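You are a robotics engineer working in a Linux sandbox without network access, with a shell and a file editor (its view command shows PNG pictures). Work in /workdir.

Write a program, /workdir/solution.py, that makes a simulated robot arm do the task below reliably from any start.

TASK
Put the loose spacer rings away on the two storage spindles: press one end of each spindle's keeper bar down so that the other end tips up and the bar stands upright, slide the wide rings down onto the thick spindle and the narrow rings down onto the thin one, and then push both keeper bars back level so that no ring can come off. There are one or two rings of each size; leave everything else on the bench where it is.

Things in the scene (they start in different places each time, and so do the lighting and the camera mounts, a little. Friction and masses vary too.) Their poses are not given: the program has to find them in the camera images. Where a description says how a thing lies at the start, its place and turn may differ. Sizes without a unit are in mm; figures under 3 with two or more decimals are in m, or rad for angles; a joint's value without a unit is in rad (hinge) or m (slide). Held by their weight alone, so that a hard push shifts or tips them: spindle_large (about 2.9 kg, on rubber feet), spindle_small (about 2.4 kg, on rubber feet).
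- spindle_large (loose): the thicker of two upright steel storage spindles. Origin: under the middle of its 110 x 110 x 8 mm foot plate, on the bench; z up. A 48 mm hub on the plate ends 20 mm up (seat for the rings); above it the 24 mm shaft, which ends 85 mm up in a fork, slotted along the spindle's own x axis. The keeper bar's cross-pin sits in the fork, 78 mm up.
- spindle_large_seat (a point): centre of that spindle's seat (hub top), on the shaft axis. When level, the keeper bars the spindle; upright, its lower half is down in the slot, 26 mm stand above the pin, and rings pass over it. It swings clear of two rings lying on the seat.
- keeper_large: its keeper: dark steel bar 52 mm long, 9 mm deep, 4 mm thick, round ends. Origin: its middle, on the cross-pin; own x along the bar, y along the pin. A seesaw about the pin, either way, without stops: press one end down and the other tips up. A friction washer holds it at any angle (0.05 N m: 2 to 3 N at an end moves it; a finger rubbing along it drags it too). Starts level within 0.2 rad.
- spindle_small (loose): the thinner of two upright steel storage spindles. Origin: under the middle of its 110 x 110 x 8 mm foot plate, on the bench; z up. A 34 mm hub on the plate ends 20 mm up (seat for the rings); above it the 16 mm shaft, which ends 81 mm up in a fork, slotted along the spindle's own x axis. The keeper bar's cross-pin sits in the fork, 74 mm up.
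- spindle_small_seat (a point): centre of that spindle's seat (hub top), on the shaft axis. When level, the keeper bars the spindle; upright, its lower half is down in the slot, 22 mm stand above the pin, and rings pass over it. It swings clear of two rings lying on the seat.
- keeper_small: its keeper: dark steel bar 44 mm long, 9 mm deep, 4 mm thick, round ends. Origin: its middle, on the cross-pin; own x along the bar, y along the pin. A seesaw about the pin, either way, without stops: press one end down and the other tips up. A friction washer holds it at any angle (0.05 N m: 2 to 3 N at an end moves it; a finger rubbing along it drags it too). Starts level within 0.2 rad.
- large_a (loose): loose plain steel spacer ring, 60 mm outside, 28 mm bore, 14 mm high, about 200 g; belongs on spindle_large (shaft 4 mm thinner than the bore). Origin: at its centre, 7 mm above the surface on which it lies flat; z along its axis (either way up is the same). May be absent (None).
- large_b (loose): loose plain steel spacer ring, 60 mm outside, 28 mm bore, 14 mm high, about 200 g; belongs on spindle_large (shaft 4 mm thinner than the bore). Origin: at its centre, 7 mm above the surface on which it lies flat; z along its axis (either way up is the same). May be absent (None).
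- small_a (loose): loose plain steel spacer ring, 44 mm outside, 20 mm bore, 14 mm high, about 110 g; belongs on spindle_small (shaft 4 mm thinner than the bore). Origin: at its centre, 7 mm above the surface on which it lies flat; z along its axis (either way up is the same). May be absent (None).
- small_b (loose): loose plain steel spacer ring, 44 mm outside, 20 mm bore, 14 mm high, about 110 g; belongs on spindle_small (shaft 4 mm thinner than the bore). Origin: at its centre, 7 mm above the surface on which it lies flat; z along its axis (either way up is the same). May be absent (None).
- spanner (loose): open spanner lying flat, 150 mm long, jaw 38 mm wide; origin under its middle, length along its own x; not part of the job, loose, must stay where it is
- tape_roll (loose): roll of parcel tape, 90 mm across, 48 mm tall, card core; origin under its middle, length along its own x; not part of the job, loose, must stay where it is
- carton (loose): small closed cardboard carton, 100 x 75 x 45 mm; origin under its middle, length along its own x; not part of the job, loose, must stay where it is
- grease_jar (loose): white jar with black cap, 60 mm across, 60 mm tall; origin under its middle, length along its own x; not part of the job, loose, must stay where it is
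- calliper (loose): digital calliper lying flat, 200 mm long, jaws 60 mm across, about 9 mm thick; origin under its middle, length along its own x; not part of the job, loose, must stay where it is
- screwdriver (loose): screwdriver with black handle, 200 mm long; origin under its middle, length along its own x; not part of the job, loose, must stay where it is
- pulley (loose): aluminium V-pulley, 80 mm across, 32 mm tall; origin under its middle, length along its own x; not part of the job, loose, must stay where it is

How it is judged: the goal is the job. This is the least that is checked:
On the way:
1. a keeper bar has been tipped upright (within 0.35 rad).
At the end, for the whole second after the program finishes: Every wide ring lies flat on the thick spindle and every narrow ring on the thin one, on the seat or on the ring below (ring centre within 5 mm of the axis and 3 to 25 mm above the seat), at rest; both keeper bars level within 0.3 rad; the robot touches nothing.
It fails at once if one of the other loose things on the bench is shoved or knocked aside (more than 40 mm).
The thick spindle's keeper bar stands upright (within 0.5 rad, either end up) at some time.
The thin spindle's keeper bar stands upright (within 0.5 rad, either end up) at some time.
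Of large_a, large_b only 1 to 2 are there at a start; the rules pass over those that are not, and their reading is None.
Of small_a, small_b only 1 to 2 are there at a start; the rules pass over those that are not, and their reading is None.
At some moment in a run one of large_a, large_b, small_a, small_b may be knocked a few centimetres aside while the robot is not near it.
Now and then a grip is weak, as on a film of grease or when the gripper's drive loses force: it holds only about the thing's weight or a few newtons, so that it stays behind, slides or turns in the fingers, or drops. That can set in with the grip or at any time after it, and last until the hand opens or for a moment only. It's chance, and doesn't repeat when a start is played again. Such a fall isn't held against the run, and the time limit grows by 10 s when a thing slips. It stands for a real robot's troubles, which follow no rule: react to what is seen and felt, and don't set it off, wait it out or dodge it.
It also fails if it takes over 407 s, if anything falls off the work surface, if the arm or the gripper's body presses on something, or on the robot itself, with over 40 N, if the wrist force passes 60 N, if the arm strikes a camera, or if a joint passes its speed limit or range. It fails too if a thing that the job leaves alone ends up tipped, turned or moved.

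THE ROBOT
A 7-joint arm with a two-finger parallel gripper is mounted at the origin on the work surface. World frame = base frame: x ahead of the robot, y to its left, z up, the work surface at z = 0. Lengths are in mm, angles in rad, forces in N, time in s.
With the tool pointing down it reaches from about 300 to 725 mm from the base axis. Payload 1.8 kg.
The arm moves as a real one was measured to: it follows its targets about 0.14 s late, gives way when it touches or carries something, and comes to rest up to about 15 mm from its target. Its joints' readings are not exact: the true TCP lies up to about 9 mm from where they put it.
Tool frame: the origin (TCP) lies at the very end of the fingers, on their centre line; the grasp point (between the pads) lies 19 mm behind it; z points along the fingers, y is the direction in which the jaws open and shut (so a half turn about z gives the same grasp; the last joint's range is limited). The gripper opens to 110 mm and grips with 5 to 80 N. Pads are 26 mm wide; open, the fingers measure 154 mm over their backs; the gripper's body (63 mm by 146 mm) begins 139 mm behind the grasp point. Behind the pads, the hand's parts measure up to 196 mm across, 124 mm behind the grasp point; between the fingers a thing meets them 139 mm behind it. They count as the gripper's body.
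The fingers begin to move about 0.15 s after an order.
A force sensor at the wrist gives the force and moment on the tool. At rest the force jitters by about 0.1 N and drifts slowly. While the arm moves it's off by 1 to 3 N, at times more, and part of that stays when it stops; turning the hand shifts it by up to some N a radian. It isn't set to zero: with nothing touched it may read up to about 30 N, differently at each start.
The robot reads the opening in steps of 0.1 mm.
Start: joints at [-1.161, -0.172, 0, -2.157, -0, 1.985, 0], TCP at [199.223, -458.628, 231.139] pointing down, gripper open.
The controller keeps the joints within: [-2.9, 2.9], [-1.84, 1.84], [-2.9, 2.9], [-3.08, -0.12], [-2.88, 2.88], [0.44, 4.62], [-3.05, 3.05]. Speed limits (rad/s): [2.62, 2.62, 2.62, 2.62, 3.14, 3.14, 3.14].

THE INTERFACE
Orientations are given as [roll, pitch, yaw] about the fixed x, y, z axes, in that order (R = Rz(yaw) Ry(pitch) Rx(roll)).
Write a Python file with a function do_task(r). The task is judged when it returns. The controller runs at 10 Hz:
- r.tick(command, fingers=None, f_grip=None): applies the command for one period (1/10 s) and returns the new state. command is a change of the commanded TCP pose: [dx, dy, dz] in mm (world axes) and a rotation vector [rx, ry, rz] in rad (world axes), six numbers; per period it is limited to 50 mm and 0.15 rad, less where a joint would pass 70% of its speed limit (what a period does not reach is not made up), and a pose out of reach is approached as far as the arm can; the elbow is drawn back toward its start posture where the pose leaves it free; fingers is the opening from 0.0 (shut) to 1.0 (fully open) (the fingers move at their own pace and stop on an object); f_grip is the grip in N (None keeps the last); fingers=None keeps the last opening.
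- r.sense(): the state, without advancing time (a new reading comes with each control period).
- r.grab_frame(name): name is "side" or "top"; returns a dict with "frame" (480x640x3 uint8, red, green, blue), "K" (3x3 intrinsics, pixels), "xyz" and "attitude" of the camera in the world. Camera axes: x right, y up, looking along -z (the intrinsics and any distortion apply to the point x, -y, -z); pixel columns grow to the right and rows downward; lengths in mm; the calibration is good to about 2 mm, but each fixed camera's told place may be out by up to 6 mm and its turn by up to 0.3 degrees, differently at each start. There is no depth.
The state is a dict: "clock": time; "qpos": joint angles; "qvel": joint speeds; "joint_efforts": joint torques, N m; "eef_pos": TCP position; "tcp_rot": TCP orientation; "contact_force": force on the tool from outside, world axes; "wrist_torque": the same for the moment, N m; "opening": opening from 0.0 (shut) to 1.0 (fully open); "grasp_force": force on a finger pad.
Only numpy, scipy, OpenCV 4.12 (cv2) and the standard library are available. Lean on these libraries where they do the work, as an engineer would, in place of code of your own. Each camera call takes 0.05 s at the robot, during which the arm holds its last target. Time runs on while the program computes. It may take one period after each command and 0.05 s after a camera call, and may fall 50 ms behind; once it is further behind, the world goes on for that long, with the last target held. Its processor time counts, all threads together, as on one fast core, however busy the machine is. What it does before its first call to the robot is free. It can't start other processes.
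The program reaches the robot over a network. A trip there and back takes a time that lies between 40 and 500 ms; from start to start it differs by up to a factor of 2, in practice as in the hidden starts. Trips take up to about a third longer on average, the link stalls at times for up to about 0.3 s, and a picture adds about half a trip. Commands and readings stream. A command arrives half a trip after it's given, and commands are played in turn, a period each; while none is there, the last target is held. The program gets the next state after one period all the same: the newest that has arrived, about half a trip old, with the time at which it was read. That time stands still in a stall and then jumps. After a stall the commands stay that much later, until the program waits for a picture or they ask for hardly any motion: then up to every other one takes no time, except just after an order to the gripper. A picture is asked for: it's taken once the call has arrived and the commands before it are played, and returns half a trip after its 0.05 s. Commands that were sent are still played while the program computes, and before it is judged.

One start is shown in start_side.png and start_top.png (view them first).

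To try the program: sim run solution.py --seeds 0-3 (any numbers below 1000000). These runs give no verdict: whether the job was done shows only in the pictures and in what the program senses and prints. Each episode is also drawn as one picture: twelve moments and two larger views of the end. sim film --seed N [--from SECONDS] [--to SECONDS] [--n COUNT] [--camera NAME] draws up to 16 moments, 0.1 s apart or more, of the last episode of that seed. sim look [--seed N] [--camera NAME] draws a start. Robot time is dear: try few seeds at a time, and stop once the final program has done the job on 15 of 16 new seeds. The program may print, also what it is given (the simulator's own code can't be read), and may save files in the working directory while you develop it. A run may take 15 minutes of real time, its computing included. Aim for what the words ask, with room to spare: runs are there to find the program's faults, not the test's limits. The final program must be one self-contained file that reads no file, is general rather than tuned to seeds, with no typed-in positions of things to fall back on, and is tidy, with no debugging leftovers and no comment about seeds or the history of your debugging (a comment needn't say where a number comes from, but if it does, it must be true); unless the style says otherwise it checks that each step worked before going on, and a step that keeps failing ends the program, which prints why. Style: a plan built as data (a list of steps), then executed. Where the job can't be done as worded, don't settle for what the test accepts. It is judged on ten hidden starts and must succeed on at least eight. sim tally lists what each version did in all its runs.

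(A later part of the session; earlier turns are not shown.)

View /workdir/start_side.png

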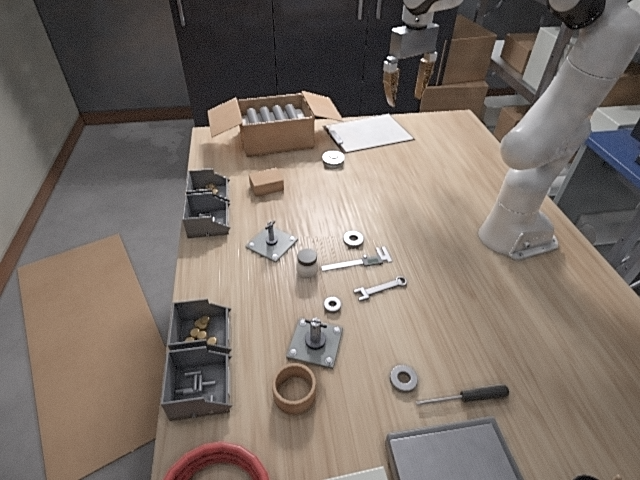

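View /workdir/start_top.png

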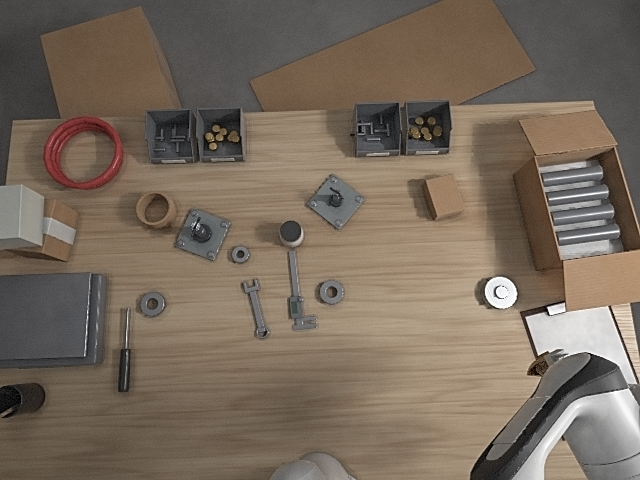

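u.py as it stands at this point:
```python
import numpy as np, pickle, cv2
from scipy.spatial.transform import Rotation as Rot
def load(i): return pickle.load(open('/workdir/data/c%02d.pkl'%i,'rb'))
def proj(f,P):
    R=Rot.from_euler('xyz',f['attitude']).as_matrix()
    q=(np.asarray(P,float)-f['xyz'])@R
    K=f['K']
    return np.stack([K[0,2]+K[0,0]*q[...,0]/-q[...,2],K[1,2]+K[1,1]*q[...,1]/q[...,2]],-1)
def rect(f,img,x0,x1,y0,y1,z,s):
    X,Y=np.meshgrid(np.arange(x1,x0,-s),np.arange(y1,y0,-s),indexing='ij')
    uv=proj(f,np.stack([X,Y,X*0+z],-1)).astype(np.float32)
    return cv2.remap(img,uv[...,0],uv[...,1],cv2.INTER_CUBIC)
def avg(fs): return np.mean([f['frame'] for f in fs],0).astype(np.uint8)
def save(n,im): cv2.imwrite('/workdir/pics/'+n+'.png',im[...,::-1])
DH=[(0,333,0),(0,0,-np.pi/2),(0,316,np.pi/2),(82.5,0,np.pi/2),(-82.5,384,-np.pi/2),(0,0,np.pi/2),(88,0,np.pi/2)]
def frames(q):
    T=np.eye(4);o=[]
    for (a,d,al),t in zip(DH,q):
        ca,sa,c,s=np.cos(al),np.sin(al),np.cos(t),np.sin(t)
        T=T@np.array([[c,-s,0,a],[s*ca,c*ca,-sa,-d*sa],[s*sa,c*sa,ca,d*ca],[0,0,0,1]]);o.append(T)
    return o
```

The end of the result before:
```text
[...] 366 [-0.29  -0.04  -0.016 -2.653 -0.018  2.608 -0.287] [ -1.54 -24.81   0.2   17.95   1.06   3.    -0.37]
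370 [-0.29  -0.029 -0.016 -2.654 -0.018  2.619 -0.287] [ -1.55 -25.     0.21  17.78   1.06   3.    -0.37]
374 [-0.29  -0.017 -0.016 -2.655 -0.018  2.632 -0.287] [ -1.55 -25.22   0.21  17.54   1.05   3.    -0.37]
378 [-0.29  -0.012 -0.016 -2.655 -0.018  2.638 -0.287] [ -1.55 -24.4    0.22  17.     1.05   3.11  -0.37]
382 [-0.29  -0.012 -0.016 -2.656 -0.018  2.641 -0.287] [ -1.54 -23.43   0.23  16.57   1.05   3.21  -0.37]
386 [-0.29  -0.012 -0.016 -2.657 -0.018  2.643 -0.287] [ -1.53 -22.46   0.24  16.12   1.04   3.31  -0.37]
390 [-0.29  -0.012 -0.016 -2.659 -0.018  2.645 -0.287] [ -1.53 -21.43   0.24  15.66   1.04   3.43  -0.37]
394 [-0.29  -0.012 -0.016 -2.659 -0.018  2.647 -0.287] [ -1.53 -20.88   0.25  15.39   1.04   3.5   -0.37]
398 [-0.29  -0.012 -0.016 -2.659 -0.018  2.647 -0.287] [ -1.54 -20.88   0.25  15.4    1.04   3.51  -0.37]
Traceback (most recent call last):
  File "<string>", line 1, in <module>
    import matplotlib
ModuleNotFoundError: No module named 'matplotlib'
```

```bash
cd /workdir; cat >> u.py <<'E'
def jac(q):
    T=frames(q); p=T[-1][:3,3]+348.3*T[-1][:3,2]
    return np.array([np.r_[np.cross(t[:3,2],p-t[:3,3])/1000,t[:3,2]] for t in T]).T
E
python3 -c "
from u import *
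L,F=pickle.load(open('e1.pkl','rb'))
np.set_printoptions(precision=3,suppress=True,linewidth=200)
for a,b,dx in ((308,318,[0,0,-7]),(206,214,[-5.6,0,0]),(252,255,[0,-2.1,0]),(278,282,[0,0,2.8])):
  J=jac(L[a]['qpos']);dq=np.linalg.pinv(J)@np.r_[np.array(dx)/1000,0,0,0]
  print(L[b]['joint_efforts']-L[a]['joint_efforts'],L[b]['clock']-L[a]['clock'])
  for kx in (400,750):
    K=J.T@np.diag([kx]*3+[15]*3)@J+np.diag([40,30,50,25,35,25,10]);print(kx,K@dq)
for q in (L[300]['qpos'],L[130]['qpos'],L[0]['qpos']):
  J=jac(q);K=J.T@np.diag([750]*3+[15]*3)@J+np.diag([40,30,50,25,35,25,10]);Fr=np.array([1.3,1.2,.9,1.3,.75,.35,.38])
  print(1/np.diag(J@np.linalg.inv(K)@J.T))
  for s in ([1,1,1,1,1,1,1],[1,1,1,-1,1,1,1],[1,1,1,-1,-1,-1,1],[1,1,1,1,-1,-1,-1]):
    print(s,J@np.linalg.solve(K,Fr*s)*1000)
"
```

```text
[ 0.007  1.499  0.076 -1.301  0.009  0.271 -0.001] 0.9666999999999959
400 [-0.001  1.579 -0.012 -1.372  0.001  0.279  0.001]
750 [-0.001  2.614 -0.017 -2.404  0.005  0.065  0.001]
[-0.001 -0.503 -0.055 -1.087  0.003 -0.216 -0.114] 0.8083000000000027
400 [-0.376  0.031 -0.351 -1.613 -0.184 -0.737 -0.023]
750 [-0.631  0.479 -0.575 -2.662 -0.283 -1.395 -0.023]
[-0.376  0.051 -0.434  0.122 -0.042  0.027 -0.042] 0.29169999999999874
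400 [-0.422 -0.001 -0.424  0.177 -0.182  0.077 -0.041]
750 [-0.72  -0.047 -0.676  0.292 -0.314  0.144 -0.041]
[ 0.009 -0.466  0.106  0.438  0.017 -0.149  0.002] 0.40000000000000213
400 [ 0.    -0.638  0.004  0.532 -0.001 -0.116 -0.001]
750 [ 0.    -1.051  0.006  0.935 -0.002 -0.035 -0.001]
[ 957.141  898.548 1018.64    90.651   82.757   22.594]
[1, 1, 1, 1, 1, 1, 1] [  4.83    2.442  -2.388   4.926  14.02  -12.503]
[1, 1, 1, -1, 1, 1, 1] [  1.354   3.584  -3.881  -0.675  -5.379 -12.262]
[1, 1, 1, -1, -1, -1, 1] [ -0.104   2.558  -2.671 -17.839   8.871  -0.926]
[1, 1, 1, 1, -1, -1, -1] [ 3.14   0.672 -1.169 -5.477 26.419 24.392]
[921.92  838.964 858.391  80.575  94.455  23.463]
[1, 1, 1, 1, 1, 1, 1] [  2.217   4.121  -1.913  -1.647   9.484 -14.938]
[1, 1, 1, -1, 1, 1, 1] [ -1.285   2.306  -2.897   4.631  -5.14  -14.353]
[1, 1, 1, -1, -1, -1, 1] [ -1.887   1.22   -2.165 -19.426  -9.111  -4.819]
[1, 1, 1, 1, -1, -1, -1] [  1.939   2.448  -1.168 -20.82    8.65   21.98 ]
[858.647 940.372 885.597  81.516  67.982  23.345]
[1, 1, 1, 1, 1, 1, 1] [  4.5    -2.362  -1.317  12.781   5.482 -12.618]
[1, 1, 1, -1, 1, 1, 1] [  3.136   0.777  -3.559  -4.233  -1.908 -12.618]
[1, 1, 1, -1, -1, -1, 1] [ 1.576  1.448 -2.678 -6.211 23.012 -3.802]
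[1, 1, 1, 1, -1, -1, -1] [ 2.248 -1.992 -0.436 13.402 24.419 23.363]
```

```bash
cd /workdir; cat > exp2.py <<'E'
import numpy as np, pickle
from scipy.spatial.transform import Rotation as Rot
DH=[(0,333,0),(0,0,-np.pi/2),(0,316,np.pi/2),(82.5,0,np.pi/2),(-82.5,384,-np.pi/2),(0,0,np.pi/2),(88,0,np.pi/2)]
def jac(q):
    T=np.eye(4);o=[]
    for (a,d,al),t in zip(DH,q):
        ca,sa,c,s=np.cos(al),np.sin(al),np.cos(t),np.sin(t)
        T=T@np.array([[c,-s,0,a],[s*ca,c*ca,-sa,-d*sa],[s*sa,c*sa,ca,d*ca],[0,0,0,1]]);o.append(T)
    p=T[:3,3]+348.3*T[:3,2]
    return np.array([np.r_[np.cross(t[:3,2],p-t[:3,3])/1000,t[:3,2]] for t in o]).T
def do_task(r):
    L=[]
    s=r.sense(); ref=np.r_[s['eef_pos'],s['tcp_rot'][2]]; cp=ref[:3].copy(); cR=Rot.from_euler('xyz',s['tcp_rot'])
    st=dict(a=0,sg=np.ones(7),k=1,s=s)
    def tick(g=None,f=None):
        nonlocal cp,cR
        J=jac(st['s']['qpos']);K=J.T@np.diag([400]*3+[15]*3)@J+np.diag([40,30,50,25,35,25,10]);Fr=np.array([1.3,1.2,.9,1.3,.75,.35,.38])
        st['k']*=-1
        d=np.linalg.lstsq((K@np.linalg.pinv(J))/Fr[:,None],st['sg'],rcond=None)[0]*st['a']*st['k']
        p=ref[:3]+d[:3]*1000; R=Rot.from_rotvec(d[3:])*Rot.from_euler('xyz',[np.pi,0,ref[3]])
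        s=r.tick(np.r_[p-cp,(R*cR.inv()).as_rotvec()],g,f); cp,cR=p,R; st['s']=s
        L.append(dict(s,c=ref[:3].copy(),cy=ref[3],a=st['a'],d=d))
    def mv(p,n=20,w=15):
        d=np.array(p)-ref
        for k in np.diff(0.5-0.5*np.cos(np.linspace(0,np.pi,n+1))): ref[:]+=d*k; tick()
        for i in range(w): tick()
    mv([560,100,150,0],30,10)
    for a,sg in ((1,[1,1,1,1,1,1,1]),(1.4,[1,1,1,1,1,1,1]),(1.4,[1,1,1,-1,-1,-1,1]),(1.9,[1,1,1,1,1,1,1])):
        st['a']=a; st['sg']=np.array(sg,float)
        mv([600,150,130,.5],10,16)
        mv([598,153,130,.5],1,12)
        mv([598,153,120,.5],10,8)
        mv([560,100,150,0],10,16)
    pickle.dump(L,open('/workdir/e2.pkl','wb'))
E
sim run exp2.py --seeds 3-3
python3 -c "
from u import *
L=pickle.load(open('e2.pkl','rb'))
np.set_printoptions(precision=1,suppress=True,linewidth=200)
for i,s in enumerate(L):
  if i>36 and (i-40)%83>12 and (i-40)%83 not in range(56,74): print(i,s['a'],'%.2f'%s['clock'],s['eef_pos']-s['c'],np.array([(s['tcp_rot'][0]%6.2832-3.1416),s['tcp_rot'][1],s['tcp_rot'][2]-s['cy']])*100,s['contact_force'])
print(L[100]['d']*1000,L[230]['d']*1000)
"
```

```text
seed 3: ran (38.78 s)
  peaks (forces smoothed over 0.04 s; joint_speed as a share of its limit): {'wrist_N': 2.09, 'joint_speed': 0.27}
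seed 3 drawn, picture: /workdir/pics/film_14_3.png
1 run
37 0 3.68 [-2.6  0.7 -3. ] [ 1.2 -0.5  0.3] [ 2.  -0.1  0.3]
38 0 3.78 [-2.5  0.5 -3.1] [ 1.1 -0.5  0.3] [ 1.7 -0.   0.3]
39 0 3.88 [-2.4  0.3 -3.2] [ 1.  -0.5  0.3] [1.7 0.  0.1]
53 1 5.28 [-5.5  2.6 -3. ] [ 1.3 -0.7 -3.4] [ 3.   0.5 -0.8]
54 1 5.38 [-4.7  2.1 -3.6] [ 1.1 -0.7 -2.1] [ 1.7 -0.5  0.1]
55 1 5.47 [-3.5  1.9 -3.3] [ 1.  -0.6 -2. ] [ 2.1  0.5 -0.1]
56 1 5.56 [-3.   1.  -3.4] [ 0.8 -0.6 -1.4] [ 1.9 -0.3 -0.5]
57 1 5.67 [-2.   0.5 -3.4] [ 0.6 -0.5 -1.4] [2.9 0.2 0.4]
58 1 5.74 [-1.9 -0.  -3.6] [ 0.5 -0.4 -1. ] [1.6 0.3 0.4]
59 1 5.87 [-1.2 -0.4 -3.6] [ 0.3 -0.4 -1. ] [2.6 0.6 0.2]
60 1 5.96 [-1.1 -0.9 -3.8] [ 0.1 -0.3 -0.7] [ 1.9 -0.1  0.1]
61 1 6.07 [-0.5 -1.1 -3.9] [-0.1 -0.2 -0.7] [2.2 0.3 0.1]
62 1 6.16 [-0.4 -1.7 -4. ] [-0.2 -0.2 -0.6] [ 1.7 -0.4  0.2]
63 1 6.27 [ 0.1 -1.9 -4.1] [-0.4 -0.1 -0.6] [2.1 0.4 0.2]
64 1 6.37 [ 0.2 -2.5 -4.3] [-0.6 -0.1 -0.4] [1.6 0.  0.2]
65 1 6.45 [ 0.5 -2.7 -4.3] [-0.7 -0.  -0.4] [2.3 0.1 0.3]
66 1 6.53 [ 2.6 -5.9 -4.4] [-0.8 -0.  -0.3] [ 1.   0.2 -0.2]
67 1 6.67 [ 2.9 -6.1 -4.5] [-0.9  0.  -0.4] [1.8 0.2 0.5]
68 1 6.73 [ 2.9 -6.3 -4.6] [-1.   0.1 -0.2] [2.3 0.5 0.1]
69 1 6.88 [ 3.  -6.  -4.7] [-1.   0.1 -0.3] [ 2.  -0.1  0.1]
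70 1 6.97 [ 2.8 -5.3 -4.8] [-1.   0.1 -0.1] [ 2. -0.  0.]
71 1 7.08 [ 2.3 -3.2 -4.9] [-0.9  0.1 -0. ] [2.1 0.2 0.2]
72 1 7.18 [ 2.2 -3.  -5. ] [-1.   0.1  0.1] [ 1.9 -0.3 -0.2]
73 1 7.26 [ 2.1 -2.4 -5. ] [-0.9  0.1 -0. ] [ 1.7 -0.1  0. ]
74 1 7.32 [ 2.1 -2.6 -5. ] [-1.   0.1  0. ] [ 1.7  0.2 -0. ]
75 1 7.47 [ 2.2 -3.  -5.1] [-0.9  0.2 -0.2] [2.1 0.1 0.1]
76 1 7.58 [ 2.3 -3.5 -5.2] [-1.   0.2 -0.1] [ 1.7 -0.4 -0.2]
77 1 7.67 [ 2.2 -3.1 -5.2] [-0.9  0.2 -0.3] [ 1.9 -0.   0.4]
78 1 7.78 [ 2.3 -3.5 -5.3] [-1.   0.2 -0.2] [ 1.6 -0.9 -0.3]
79 1 7.87 [ 2.2 -3.  -5. ] [-0.9  0.2 -0.3] [ 2.  -0.2  0.4]
80 1 7.96 [ 2.3 -3.3 -4.3] [-1.   0.2 -0.2] [ 1.9 -0.3  0.3]
81 1 8.07 [ 2.3 -3.  -3.2] [-0.9  0.2 -0.3] [2.2 0.1 0.4]
82 1 8.17 [ 2.3 -3.4 -1.9] [-1.   0.2 -0.2] [ 1.8 -0.3 -0.2]
83 1 8.25 [ 2.3 -3.  -0.3] [-0.9  0.2 -0.3] [1.4 0.1 0.1]
84 1 8.35 [ 2.3 -3.3  1.2] [-1.   0.2 -0.2] [ 2.2 -0.1  0.2]
85 1 8.47 [ 2.2 -3.   2.4] [-0.9  0.2 -0.2] [ 1.9 -0.   0.2]
86 1 8.57 [ 2.3 -3.4  3.5] [-1.   0.3 -0.2] [ 2.  -0.2 -0.1]
87 1 8.67 [ 2.  -3.1  3.6] [-0.9  0.3 -0.2] [1.9 0.1 0.1]
88 1 8.74 [ 1.5 -3.4  3.3] [-0.9  0.5 -0.1] [ 1.9  0.3 -0.3]
89 1 8.88 [ 0.8 -3.4  1.8] [-0.8  0.7 -0.2] [ 1.8 -0.1 -0.3]
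90 1 8.97 [ 0.4 -3.8  0.8] [-0.9  0.8 -0.1] [ 2.  -0.5 -0.4]
91 1 9.07 [-0.  -3.6 -0.5] [-0.8  1.  -0.2] [ 2.1  0.7 -0.3]
92 1 9.18 [ 0.1 -4.  -1. ] [-0.8  0.9 -0.1] [ 1.6 -0.4  0.4]
93 1 9.28 [-0.2 -3.6 -1.6] [-0.7  1.  -0.2] [ 1.8  0.1 -0.2]
94 1 9.38 [ 0.1 -4.  -1.6] [-0.8  0.9 -0.1] [ 1.8 -0.5  0.2]
95 1 9.45 [-0.1 -3.7 -1.9] [-0.7  1.  -0.2] [ 1.3 -0.4  0.1]
114 1 11.38 [ 6.7 -3.  -5. ] [-1.2  0.3  1.5] [1.4 0.1 0.2]
115 1 11.47 [ 6.5 -2.8 -5.1] [-1.2  0.3  1.2] [1.9 0.4 0.1]
116 1 11.58 [ 5.9 -2.9 -5. ] [-1.2  0.3  1.2] [0.9 0.2 0.2]
117 1 11.65 [ 5.9 -2.8 -5. ] [-1.2  0.3  1.1] [ 2.5 -0.   0. ]
118 1 11.77 [ 5.4 -2.8 -5. ] [-1.2  0.3  1.1] [ 1.3 -0.3 -0. ]
119 1 11.86 [ 5.4 -2.6 -5. ] [-1.2  0.3  1. ] [ 1.8  0.  -0.2]
120 1 11.97 [ 5.  -2.6 -5. ] [-1.2  0.4  1. ] [ 1.4 -0.  -0.1]
121 1 12.08 [ 4.9 -2.3 -5. ] [-1.2  0.4  0.9] [2.1 0.4 0.2]
122 1 12.18 [ 4.6 -2.4 -5. ] [-1.2  0.4  0.9] [1.5 0.1 0.3]
136 1.4 13.58 [-6.2 -2.1 -3. ] [ 0.3 -0.2 -2.9] [ 1.  -0.3 -1.3]
137 1.4 13.68 [-3.6 -0.7 -3.7] [ 0.4 -0.2 -2.5] [3.  0.4 0.2]
138 1.4 13.78 [-2.9 -0.7 -3.7] [ 0.4 -0.2 -1.4] [ 1.1 -0.9  0.4]
139 1.4 13.88 [-1.7  0.  -3.5] [ 0.4 -0.2 -1.3] [ 2.  -0.3  0.1]
140 1.4 13.97 [-1.4 -0.2 -3.4] [ 0.4 -0.3 -0.8] [ 1.6 -0.2 -0.1]
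141 1.4 14.07 [-0.7  0.4 -3.6] [ 0.4 -0.3 -0.8] [1.7 0.7 0.4]
142 1.4 14.18 [-0.6  0.  -3.6] [ 0.4 -0.3 -0.5] [ 1.4 -0.3  0. ]
143 1.4 14.28 [-0.1  0.5 -3.8] [ 0.4 -0.2 -0.5] [ 2.6  0.8 -0. ]
144 1.4 14.38 [ 0.1  0.1 -3.8] [ 0.4 -0.2 -0.3] [ 2.1 -0.   0.4]
145 1.4 14.47 [ 0.4  0.4 -3.9] [ 0.4 -0.2 -0.3] [2.5 0.4 0.3]
146 1.4 14.57 [ 0.5  0.1 -3.9] [ 0.4 -0.2 -0.2] [ 2.5 -0.2  0.4]
147 1.4 14.68 [ 0.8  0.4 -4.1] [ 0.4 -0.2 -0.2] [ 2.1  0.5 -0.1]
148 1.4 14.76 [ 0.9  0.1 -4. ] [ 0.4 -0.2 -0.1] [1.9 0.4 0.5]
149 1.4 14.88 [ 3.2 -2.7 -4.3] [ 0.4 -0.2 -0.1] [2.5 0.3 0.1]
150 1.4 14.93 [ 3.2 -2.7 -4.2] [ 0.4 -0.2 -0.1] [1.  0.  0.1]
151 1.4 14.93 [ 3.2 -2.7 -4.2] [ 0.4 -0.2 -0.1] [1.  0.  0.1]
152 1.4 15.16 [ 3.5 -2.9 -4.3] [ 0.3 -0.2 -0. ] [ 1.7 -0.4  1. ]
153 1.4 15.28 [ 3.5 -1.4 -4.7] [ 0.4 -0.1 -0.2] [ 1.2 -0.7  0.2]
154 1.4 15.35 [ 3.5  0.7 -5.2] [ 0.4 -0.  -0.2] [ 2.8  0.9 -0.3]
155 1.4 15.48 [ 3.   1.4 -5. ] [ 0.4 -0.   0. ] [ 2.2 -0.4  0.2]
156 1.4 15.58 [ 3.   1.5 -5.1] [ 0.4 -0.  -0. ] [2.1 0.5 0.2]
157 1.4 15.66 [ 3.   0.7 -4.9] [ 0.3 -0.  -0. ] [ 2.  -0.6  1. ]
158 1.4 15.77 [ 3.1  0.7 -5. ] [ 0.3 -0.  -0.1] [ 1.8  0.1 -0.3]
159 1.4 15.88 [ 3.1  0.1 -4.7] [ 0.3 -0.  -0. ] [ 2.6 -0.5  0.4]
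160 1.4 15.97 [ 3.   0.4 -4.8] [ 0.3 -0.  -0. ] [ 2.4 -0.  -0. ]
161 1.4 16.06 [ 2.9  0.  -4.6] [ 0.3 -0.   0. ] [ 1.3 -0.6  0.3]
162 1.4 16.18 [ 2.9  0.4 -4.5] [ 0.3 -0.  -0. ] [ 2.3 -0.   0.3]
163 1.4 16.24 [ 2.8  0.1 -3.6] [ 0.3 -0.   0. ] [ 1.5 -0.4  0.3]
164 1.4 16.38 [ 2.8  0.3 -2.6] [ 0.3 -0.   0. ] [2.1 0.3 0.3]
165 1.4 16.48 [ 2.8 -0.2 -1. ] [ 0.2 -0.   0. ] [ 1.8 -0.6  0. ]
166 1.4 16.58 [2.8 0.2 0.4] [0.2 0.  0. ] [1.8 0.5 0.3]
167 1.4 16.67 [ 2.7 -0.3  2.1] [ 0.2 -0.   0.1] [ 2.4 -0.2  1. ]
168 1.4 16.73 [ 2.7 -0.2  3.2] [0.2 0.  0. ] [ 2.4 -0.2  0.1]
169 1.4 16.88 [ 2.3 -0.5  4. ] [0.2 0.1 0.1] [ 1.8 -0.1 -0.4]
170 1.4 16.98 [ 1.9 -0.2  3.9] [0.3 0.2 0.1] [1.8 0.4 0.1]
171 1.4 17.07 [ 1.3 -0.8  3.5] [0.3 0.4 0.1] [ 1.4 -0.   0.1]
172 1.4 17.18 [ 0.8 -0.5  1.9] [0.3 0.6 0.1] [ 2.6  0.9 -0.6]
173 1.4 17.26 [ 0.6 -0.9  1. ] [0.3 0.5 0.1] [ 2.2 -0.5 -0.8]
174 1.4 17.38 [ 0.2 -0.7 -0.6] [0.3 0.7 0.1] [ 2.4  0.  -0.3]
175 1.4 17.45 [ 0.2 -1.  -1.3] [0.3 0.6 0.1] [ 1.8 -0.2 -0.3]
176 1.4 17.57 [ 0.  -0.8 -2.3] [0.3 0.7 0.1] [ 2.   0.6 -0.4]
177 1.4 17.67 [ 0.2 -1.2 -2.6] [0.3 0.6 0.1] [ 2.3 -0.6 -0. ]
178 1.4 17.77 [ 0.2 -0.9 -2.9] [0.3 0.7 0.1] [ 1.8  0.2 -0.4]
197 1.4 19.67 [ 6.2 -1.7 -4.6] [-1.2  0.3  1.6] [ 1.1 -0.5  0.2]
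198 1.4 19.73 [ 6.  -1.4 -4.7] [-1.2  0.4  1.2] [ 1.7 -0.2 -0. ]
199 1.4 19.85 [ 5.1 -1.5 -4.6] [-1.2  0.4  1.1] [ 1.9 -0.7 -0. ]
200 1.4 19.98 [ 4.9 -1.  -4.6] [-1.2  0.4  0.9] [2.1 0.8 0.7]
201 1.4 20.07 [ 4.2 -1.4 -4.4] [-1.2  0.4  0.8] [ 1.  -0.4 -0.1]
202 1.4 20.15 [ 4.1 -1.  -4.5] [-1.1  0.4  0.7] [ 1.  -0.2 -0.6]
203 1.4 20.25 [ 3.6 -1.2 -4.4] [-1.1  0.4  0.7] [ 1.3 -0.5 -0.1]
204 1.4 20.38 [ 3.4 -0.7 -4.4] [-1.1  0.4  0.6] [1.9 0.7 0.3]
205 1.4 20.46 [ 3.  -1.1 -4.2] [-1.1  0.4  0.6] [ 1.4 -0.5 -0.1]
219 1.4 21.88 [-9.5 -4.1 -1.3] [ 0.   0.3 -4.8] [ 3.  -0.2  0.5]
220 1.4 21.97 [-7.2 -1.9 -3.4] [-0.2  0.5 -3.4] [ 1.4  1.7 -0.5]
221 1.4 22.05 [-5.3 -0.9 -3.8] [-0.   0.3 -1.8] [ 2.8 -0.3 -0.7]
222 1.4 22.18 [-4.6 -0.3 -3.9] [-0.2  0.3 -1.3] [ 1.5  0.7 -0.2]
223 1.4 22.26 [-3.6 -0.7 -3.1] [-0.1  0.1 -0.8] [ 1.9 -0.5  1. ]
224 1.4 22.37 [-3.4 -0.5 -3. ] [-0.3  0.1 -0.7] [ 1.4  1.1 -0.3]
225 1.4 22.48 [-2.5 -1.2 -2.4] [-0.2 -0.1 -0.5] [ 1.9 -0.8  1. ]
226 1.4 22.57 [-2.8 -0.7 -2.8] [-0.3  0.  -0.3] [ 1.4  1.2 -0.2]
227 1.4 22.68 [-2.1 -1.4 -2.3] [-0.2 -0.1 -0.4] [ 2.1 -1.5  0.8]
228 1.4 22.75 [-2.3 -1.  -2.7] [-0.3 -0.  -0.2] [ 2.   0.9 -0.1]
229 1.4 22.88 [-1.8 -1.5 -2.4] [-0.1 -0.1 -0.2] [ 2.3 -1.4  0.6]
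230 1.4 22.94 [-1.9 -1.1 -2.7] [-0.2 -0.  -0.1] [ 1.6 -0.1  0.9]
231 1.4 23.07 [-1.5 -1.4 -2.5] [-0.1 -0.1 -0.2] [ 2.4 -0.4  0.4]
232 1.4 23.16 [ 0.2 -3.8 -2.8] [-0.2 -0.   0. ] [ 2.1  0.6 -0.1]
233 1.4 23.27 [ 0.8 -4.4 -2.5] [-0.1 -0.1 -0.1] [ 2.8 -0.8  0.7]
234 1.4 23.35 [ 0.5 -3.9 -2.9] [-0.2 -0.1  0. ] [ 1.7  0.2 -0.2]
235 1.4 23.47 [ 1.  -4.2 -2.6] [-0.1 -0.2 -0.1] [ 2.3 -0.3  0.3]
236 1.4 23.54 [ 0.8 -4.  -2.9] [-0.2 -0.1  0. ] [ 1.8 -0.2 -0.3]
237 1.4 23.67 [ 0.8 -3.2 -2.8] [-0.  -0.2  0. ] [ 2.4 -0.7  0.5]
238 1.4 23.78 [ 0.1 -1.2 -3.2] [-0.1 -0.1  0.3] [ 0.9  1.4 -0.3]
239 1.4 23.84 [ 0.3 -0.9 -3. ] [ 0.  -0.1  0.2] [1.8 0.7 0.4]
240 1.4 23.93 [ 0.3 -1.  -3.1] [-0.1 -0.1  0.2] [2.1 0.  0.7]
241 1.4 24.06 [ 0.4 -0.6 -3.1] [-0.  -0.1  0.1] [ 2.7 -0.2  0.5]
242 1.4 24.14 [ 0.3 -0.5 -3.3] [-0.1 -0.1  0.2] [ 1.4  0.  -0.2]
243 1.4 24.27 [ 0.6 -0.8 -3.1] [-0.  -0.1  0. ] [ 2.  -0.7  0.3]
244 1.4 24.38 [ 0.2 -0.1 -3.4] [-0.1 -0.1  0.2] [1.1 1.7 0. ]
245 1.4 24.48 [ 0.7 -0.8 -3. ] [-0.  -0.1  0. ] [ 1.8 -1.1  0.2]
246 1.4 24.58 [ 0.4 -0.1 -2.5] [-0.1 -0.1  0.2] [1.1 1.4 0.2]
247 1.4 24.68 [ 0.8 -0.8 -1.2] [-0.  -0.1 -0. ] [ 2.6 -1.4  0.4]
248 1.4 24.76 [ 0.5 -0.2 -0. ] [-0.2 -0.1  0.1] [1.8 0.3 0.1]
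249 1.4 24.88 [ 0.9 -0.7  1.7] [-0.1 -0.1 -0. ] [ 2.  -0.9  0.3]
250 1.4 24.96 [ 0.6 -0.2  3. ] [-0.2 -0.   0.1] [1.6 0.8 0.4]
251 1.4 25.06 [ 0.8 -0.5  4.5] [-0.  -0.1  0. ] [2.2 0.  0.5]
252 1.4 25.12 [ 0.7 -0.6  5.3] [-0.1 -0.   0. ] [ 2.  -0.2 -0.3]
253 1.4 25.27 [ 0.6 -0.7  5.5] [-0.  0. -0.] [ 2.3 -1.1  0.3]
254 1.4 25.33 [ 0.3 -0.6  5.2] [-0.1  0.2  0.1] [ 1.9 -0.7  1. ]
255 1.4 25.45 [-0.1 -0.5  4.1] [0.  0.3 0. ] [ 2.  -0.5  0.8]
256 1.4 25.57 [-0.8 -0.3  2.6] [-0.   0.6  0.1] [1.3 1.2 0.2]
257 1.4 25.68 [-0.8 -1.   1.9] [ 0.1  0.6 -0. ] [ 2.3 -1.4  0.9]
258 1.4 25.76 [-1.4 -0.6  0.8] [0.  0.8 0.1] [1.2 1.2 0.3]
259 1.4 25.88 [-1.1 -1.   0.3] [ 0.1  0.8 -0. ] [ 2.1 -1.1  0.7]
260 1.4 25.98 [-1.6 -0.4 -0.5] [0.1 0.9 0.2] [ 1.8  1.  -0.8]
261 1.4 26.07 [-1.  -1.  -0.5] [ 0.1  0.8 -0. ] [ 1.8 -1.  -0. ]
280 1.4 27.98 [ 6.7  1.8 -6.2] [-0.3  0.5  1.1] [ 1.9  0.4 -0.8]
281 1.4 28.05 [ 6.7  1.5 -6.1] [-0.2  0.6  0.8] [ 1.6 -0.7  0.2]
282 1.4 28.18 [ 5.9  2.  -6.7] [-0.3  0.7  0.7] [ 1.9  0.9 -0.7]
283 1.4 28.25 [ 6.1  1.6 -6.4] [-0.2  0.6  0.5] [ 2.5 -1.2 -0.1]
284 1.4 28.38 [ 5.6  2.  -6.7] [-0.4  0.7  0.5] [1.3 0.9 0.1]
285 1.4 28.46 [ 5.8  1.6 -6.3] [-0.2  0.6  0.3] [ 2.1 -0.1  0.2]
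286 1.4 28.57 [ 5.4  1.9 -6.6] [-0.4  0.7  0.4] [ 1.5  0.7 -0.7]
287 1.4 28.68 [ 5.6  1.3 -6.2] [-0.2  0.6  0.2] [ 1.7 -1.1  0.1]
288 1.4 28.77 [ 5.1  1.9 -6.5] [-0.4  0.7  0.3] [1.6 0.5 0.1]
302 1.9 30.16 [-10.   -0.8  -0.3] [ 1.  -0.3 -6.7] [2.5 0.1 1.1]
303 1.9 30.27 [-7.   1.3 -2.8] [ 0.8 -0.3 -2.8] [ 0.4 -0.6 -0.2]
304 1.9 30.38 [-4.2  3.1 -3.5] [ 0.9 -0.2 -2.4] [3.7 0.8 0.5]
305 1.9 30.48 [-3.4  2.4 -3.5] [ 0.8 -0.3 -1.2] [ 1.4 -1.3 -0.2]
306 1.9 30.57 [-1.8  3.4 -3.5] [ 0.8 -0.3 -1.1] [3.7 0.5 0.3]
307 1.9 30.66 [-1.6  2.6 -3.4] [ 0.7 -0.2 -0.5] [ 2.6 -0.6  1. ]
308 1.9 30.74 [-0.9  3.1 -3.4] [ 0.7 -0.2 -0.6] [2.2 0.1 0.4]
309 1.9 30.88 [-0.6  2.4 -3.5] [ 0.7 -0.2 -0.2] [ 1.3 -0.9  0.4]
310 1.9 30.97 [ 0.2  3.1 -3.7] [ 0.7 -0.1 -0.4] [3.1 1.  0.4]
311 1.9 31.05 [-0.1  2.3 -3.7] [ 0.7 -0.1 -0.1] [ 1.1 -0.9  0.4]
312 1.9 31.16 [ 0.7  2.9 -3.9] [ 0.7 -0.1 -0.3] [3.  0.7 0.6]
313 1.9 31.27 [ 0.4  2.1 -3.8] [ 0.6 -0.1 -0. ] [ 2.2 -0.3  0.5]
314 1.9 31.36 [ 1.1  2.7 -4. ] [ 0.7 -0.1 -0.2] [ 3.3  0.9 -0.3]
315 1.9 31.47 [ 2.7 -1.1 -3.9] [ 0.6 -0.  -0. ] [ 2.1 -0.4  0.4]
316 1.9 31.57 [ 3.3 -0.5 -4.1] [ 0.7 -0.  -0.2] [ 2.   0.3 -0.2]
317 1.9 31.65 [ 2.9 -1.2 -4. ] [ 0.6 -0.   0. ] [ 0.8 -0.6  0.5]
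318 1.9 31.76 [ 3.5 -0.7 -4.1] [ 0.7 -0.  -0.2] [ 2.9  0.3 -0. ]
319 1.9 31.88 [ 3.  -1.3 -4. ] [0.6 0.  0. ] [ 2.6 -0.2  0.3]
320 1.9 31.98 [ 3.   0.1 -4.3] [ 0.7  0.  -0.2] [ 1.2  0.2 -0.3]
321 1.9 32.06 [ 2.2 -0.  -4.2] [0.7 0.1 0. ] [ 0.9 -0.7  0.2]
322 1.9 32.18 [ 2.4  1.  -4.4] [ 0.7  0.1 -0.2] [ 1.4  0.7 -0.1]
323 1.9 32.27 [ 1.8  0.6 -4.1] [0.7 0.1 0. ] [ 1.3 -0.9  0.6]
324 1.9 32.38 [ 2.2  1.3 -4.3] [ 0.7  0.1 -0.2] [ 0.6 -0.  -0.1]
325 1.9 32.47 [ 1.6  0.7 -4.1] [0.7 0.1 0. ] [ 0.9 -0.8  0.8]
326 1.9 32.56 [ 2.1  1.4 -4.2] [ 0.7  0.1 -0.2] [2.9 0.4 0. ]
327 1.9 32.67 [ 1.6  0.8 -4.1] [0.7 0.1 0. ] [ 2.7 -0.6  0.8]
328 1.9 32.76 [ 2.1  1.4 -4. ] [ 0.7  0.1 -0.2] [2.6 0.8 0.2]
329 1.9 32.88 [ 1.6  0.8 -3.1] [ 0.7  0.1 -0. ] [ 2.5 -0.3  0.2]
330 1.9 32.98 [ 1.9  1.4 -2.2] [ 0.7  0.1 -0.2] [ 1.2  0.3 -0.2]
331 1.9 33.08 [ 1.5  0.7 -0.6] [0.6 0.1 0. ] [ 2.4 -0.4  0.5]
332 1.9 33.17 [2.  1.4 0.8] [ 0.6  0.1 -0.2] [ 2.3  0.8 -0.4]
333 1.9 33.27 [1.5 0.7 2.4] [0.6 0.1 0. ] [ 2.6 -0.5  0.8]
334 1.9 33.38 [1.8 1.2 3.3] [ 0.6  0.2 -0.2] [ 1.4  0.2 -0.4]
335 1.9 33.48 [1.  0.5 4.1] [0.6 0.2 0. ] [ 2.5 -0.5  0.5]
336 1.9 33.58 [1.1 1.  3.7] [ 0.7  0.3 -0.2] [ 2.5  0.2 -0.1]
337 1.9 33.65 [0.5 0.4 3.1] [0.6 0.3 0. ] [ 1.7 -0.1  0.4]
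338 1.9 33.78 [0.4 0.9 1.3] [ 0.7  0.5 -0.2] [ 2.8  0.9 -0.3]
339 1.9 33.87 [0.1 0.2 0.3] [0.7 0.4 0. ] [ 1.5 -0.2 -0.4]
340 1.9 33.98 [ 0.2  0.8 -1.3] [ 0.7  0.6 -0.2] [ 2.2  0.8 -0.3]
341 1.9 34.08 [-0.1  0.1 -2.3] [0.7 0.5 0. ] [ 2.4 -0.7  0.4]
342 1.9 34.13 [ 0.2  0.6 -2.7] [ 0.7  0.5 -0.2] [ 2.3 -0.2  0.4]
343 1.9 34.26 [-0.   0.2 -3.3] [0.6 0.4 0. ] [ 0.8 -0.9 -0.1]
344 1.9 34.38 [ 0.5  0.8 -3.8] [ 0.6  0.4 -0.2] [ 1.1  0.4 -0.2]
363 1.9 36.27 [ 4.9 -0.6 -4.3] [-0.9  0.5  1.2] [ 0.8 -0.3  0.5]
364 1.9 36.38 [ 4.6  0.2 -4.6] [-0.9  0.5  0.7] [ 2.5  1.1 -0.1]
365 1.9 36.47 [ 3.4 -0.6 -4.4] [-0.8  0.5  0.8] [ 0.5 -1.3  0.3]
366 1.9 36.58 [ 3.5  0.2 -4.5] [-0.8  0.5  0.5] [1.5 0.7 0.4]
367 1.9 36.64 [ 2.8 -0.2 -4.3] [-0.8  0.5  0.6] [1.1 0.2 0.3]
368 1.9 36.76 [ 3.   0.1 -4.2] [-0.8  0.5  0.3] [ 2.5  0.4 -0.3]
369 1.9 36.83 [ 2.5  0.2 -4.2] [-0.8  0.5  0.5] [1.8 0.2 0. ]
370 1.9 36.98 [ 2.5  0.4 -4.2] [-0.8  0.5  0.3] [ 1.2  0.4 -0.1]
371 1.9 37.08 [ 1.8 -0.4 -4. ] [-0.7  0.4  0.4] [ 1.6 -0.8  0.7]
[-4.7 -5.8  3.2 -2.5 -7.3 14.5] [ 3.9 -4.3  5.2 28.8  1.8  4.7]
```

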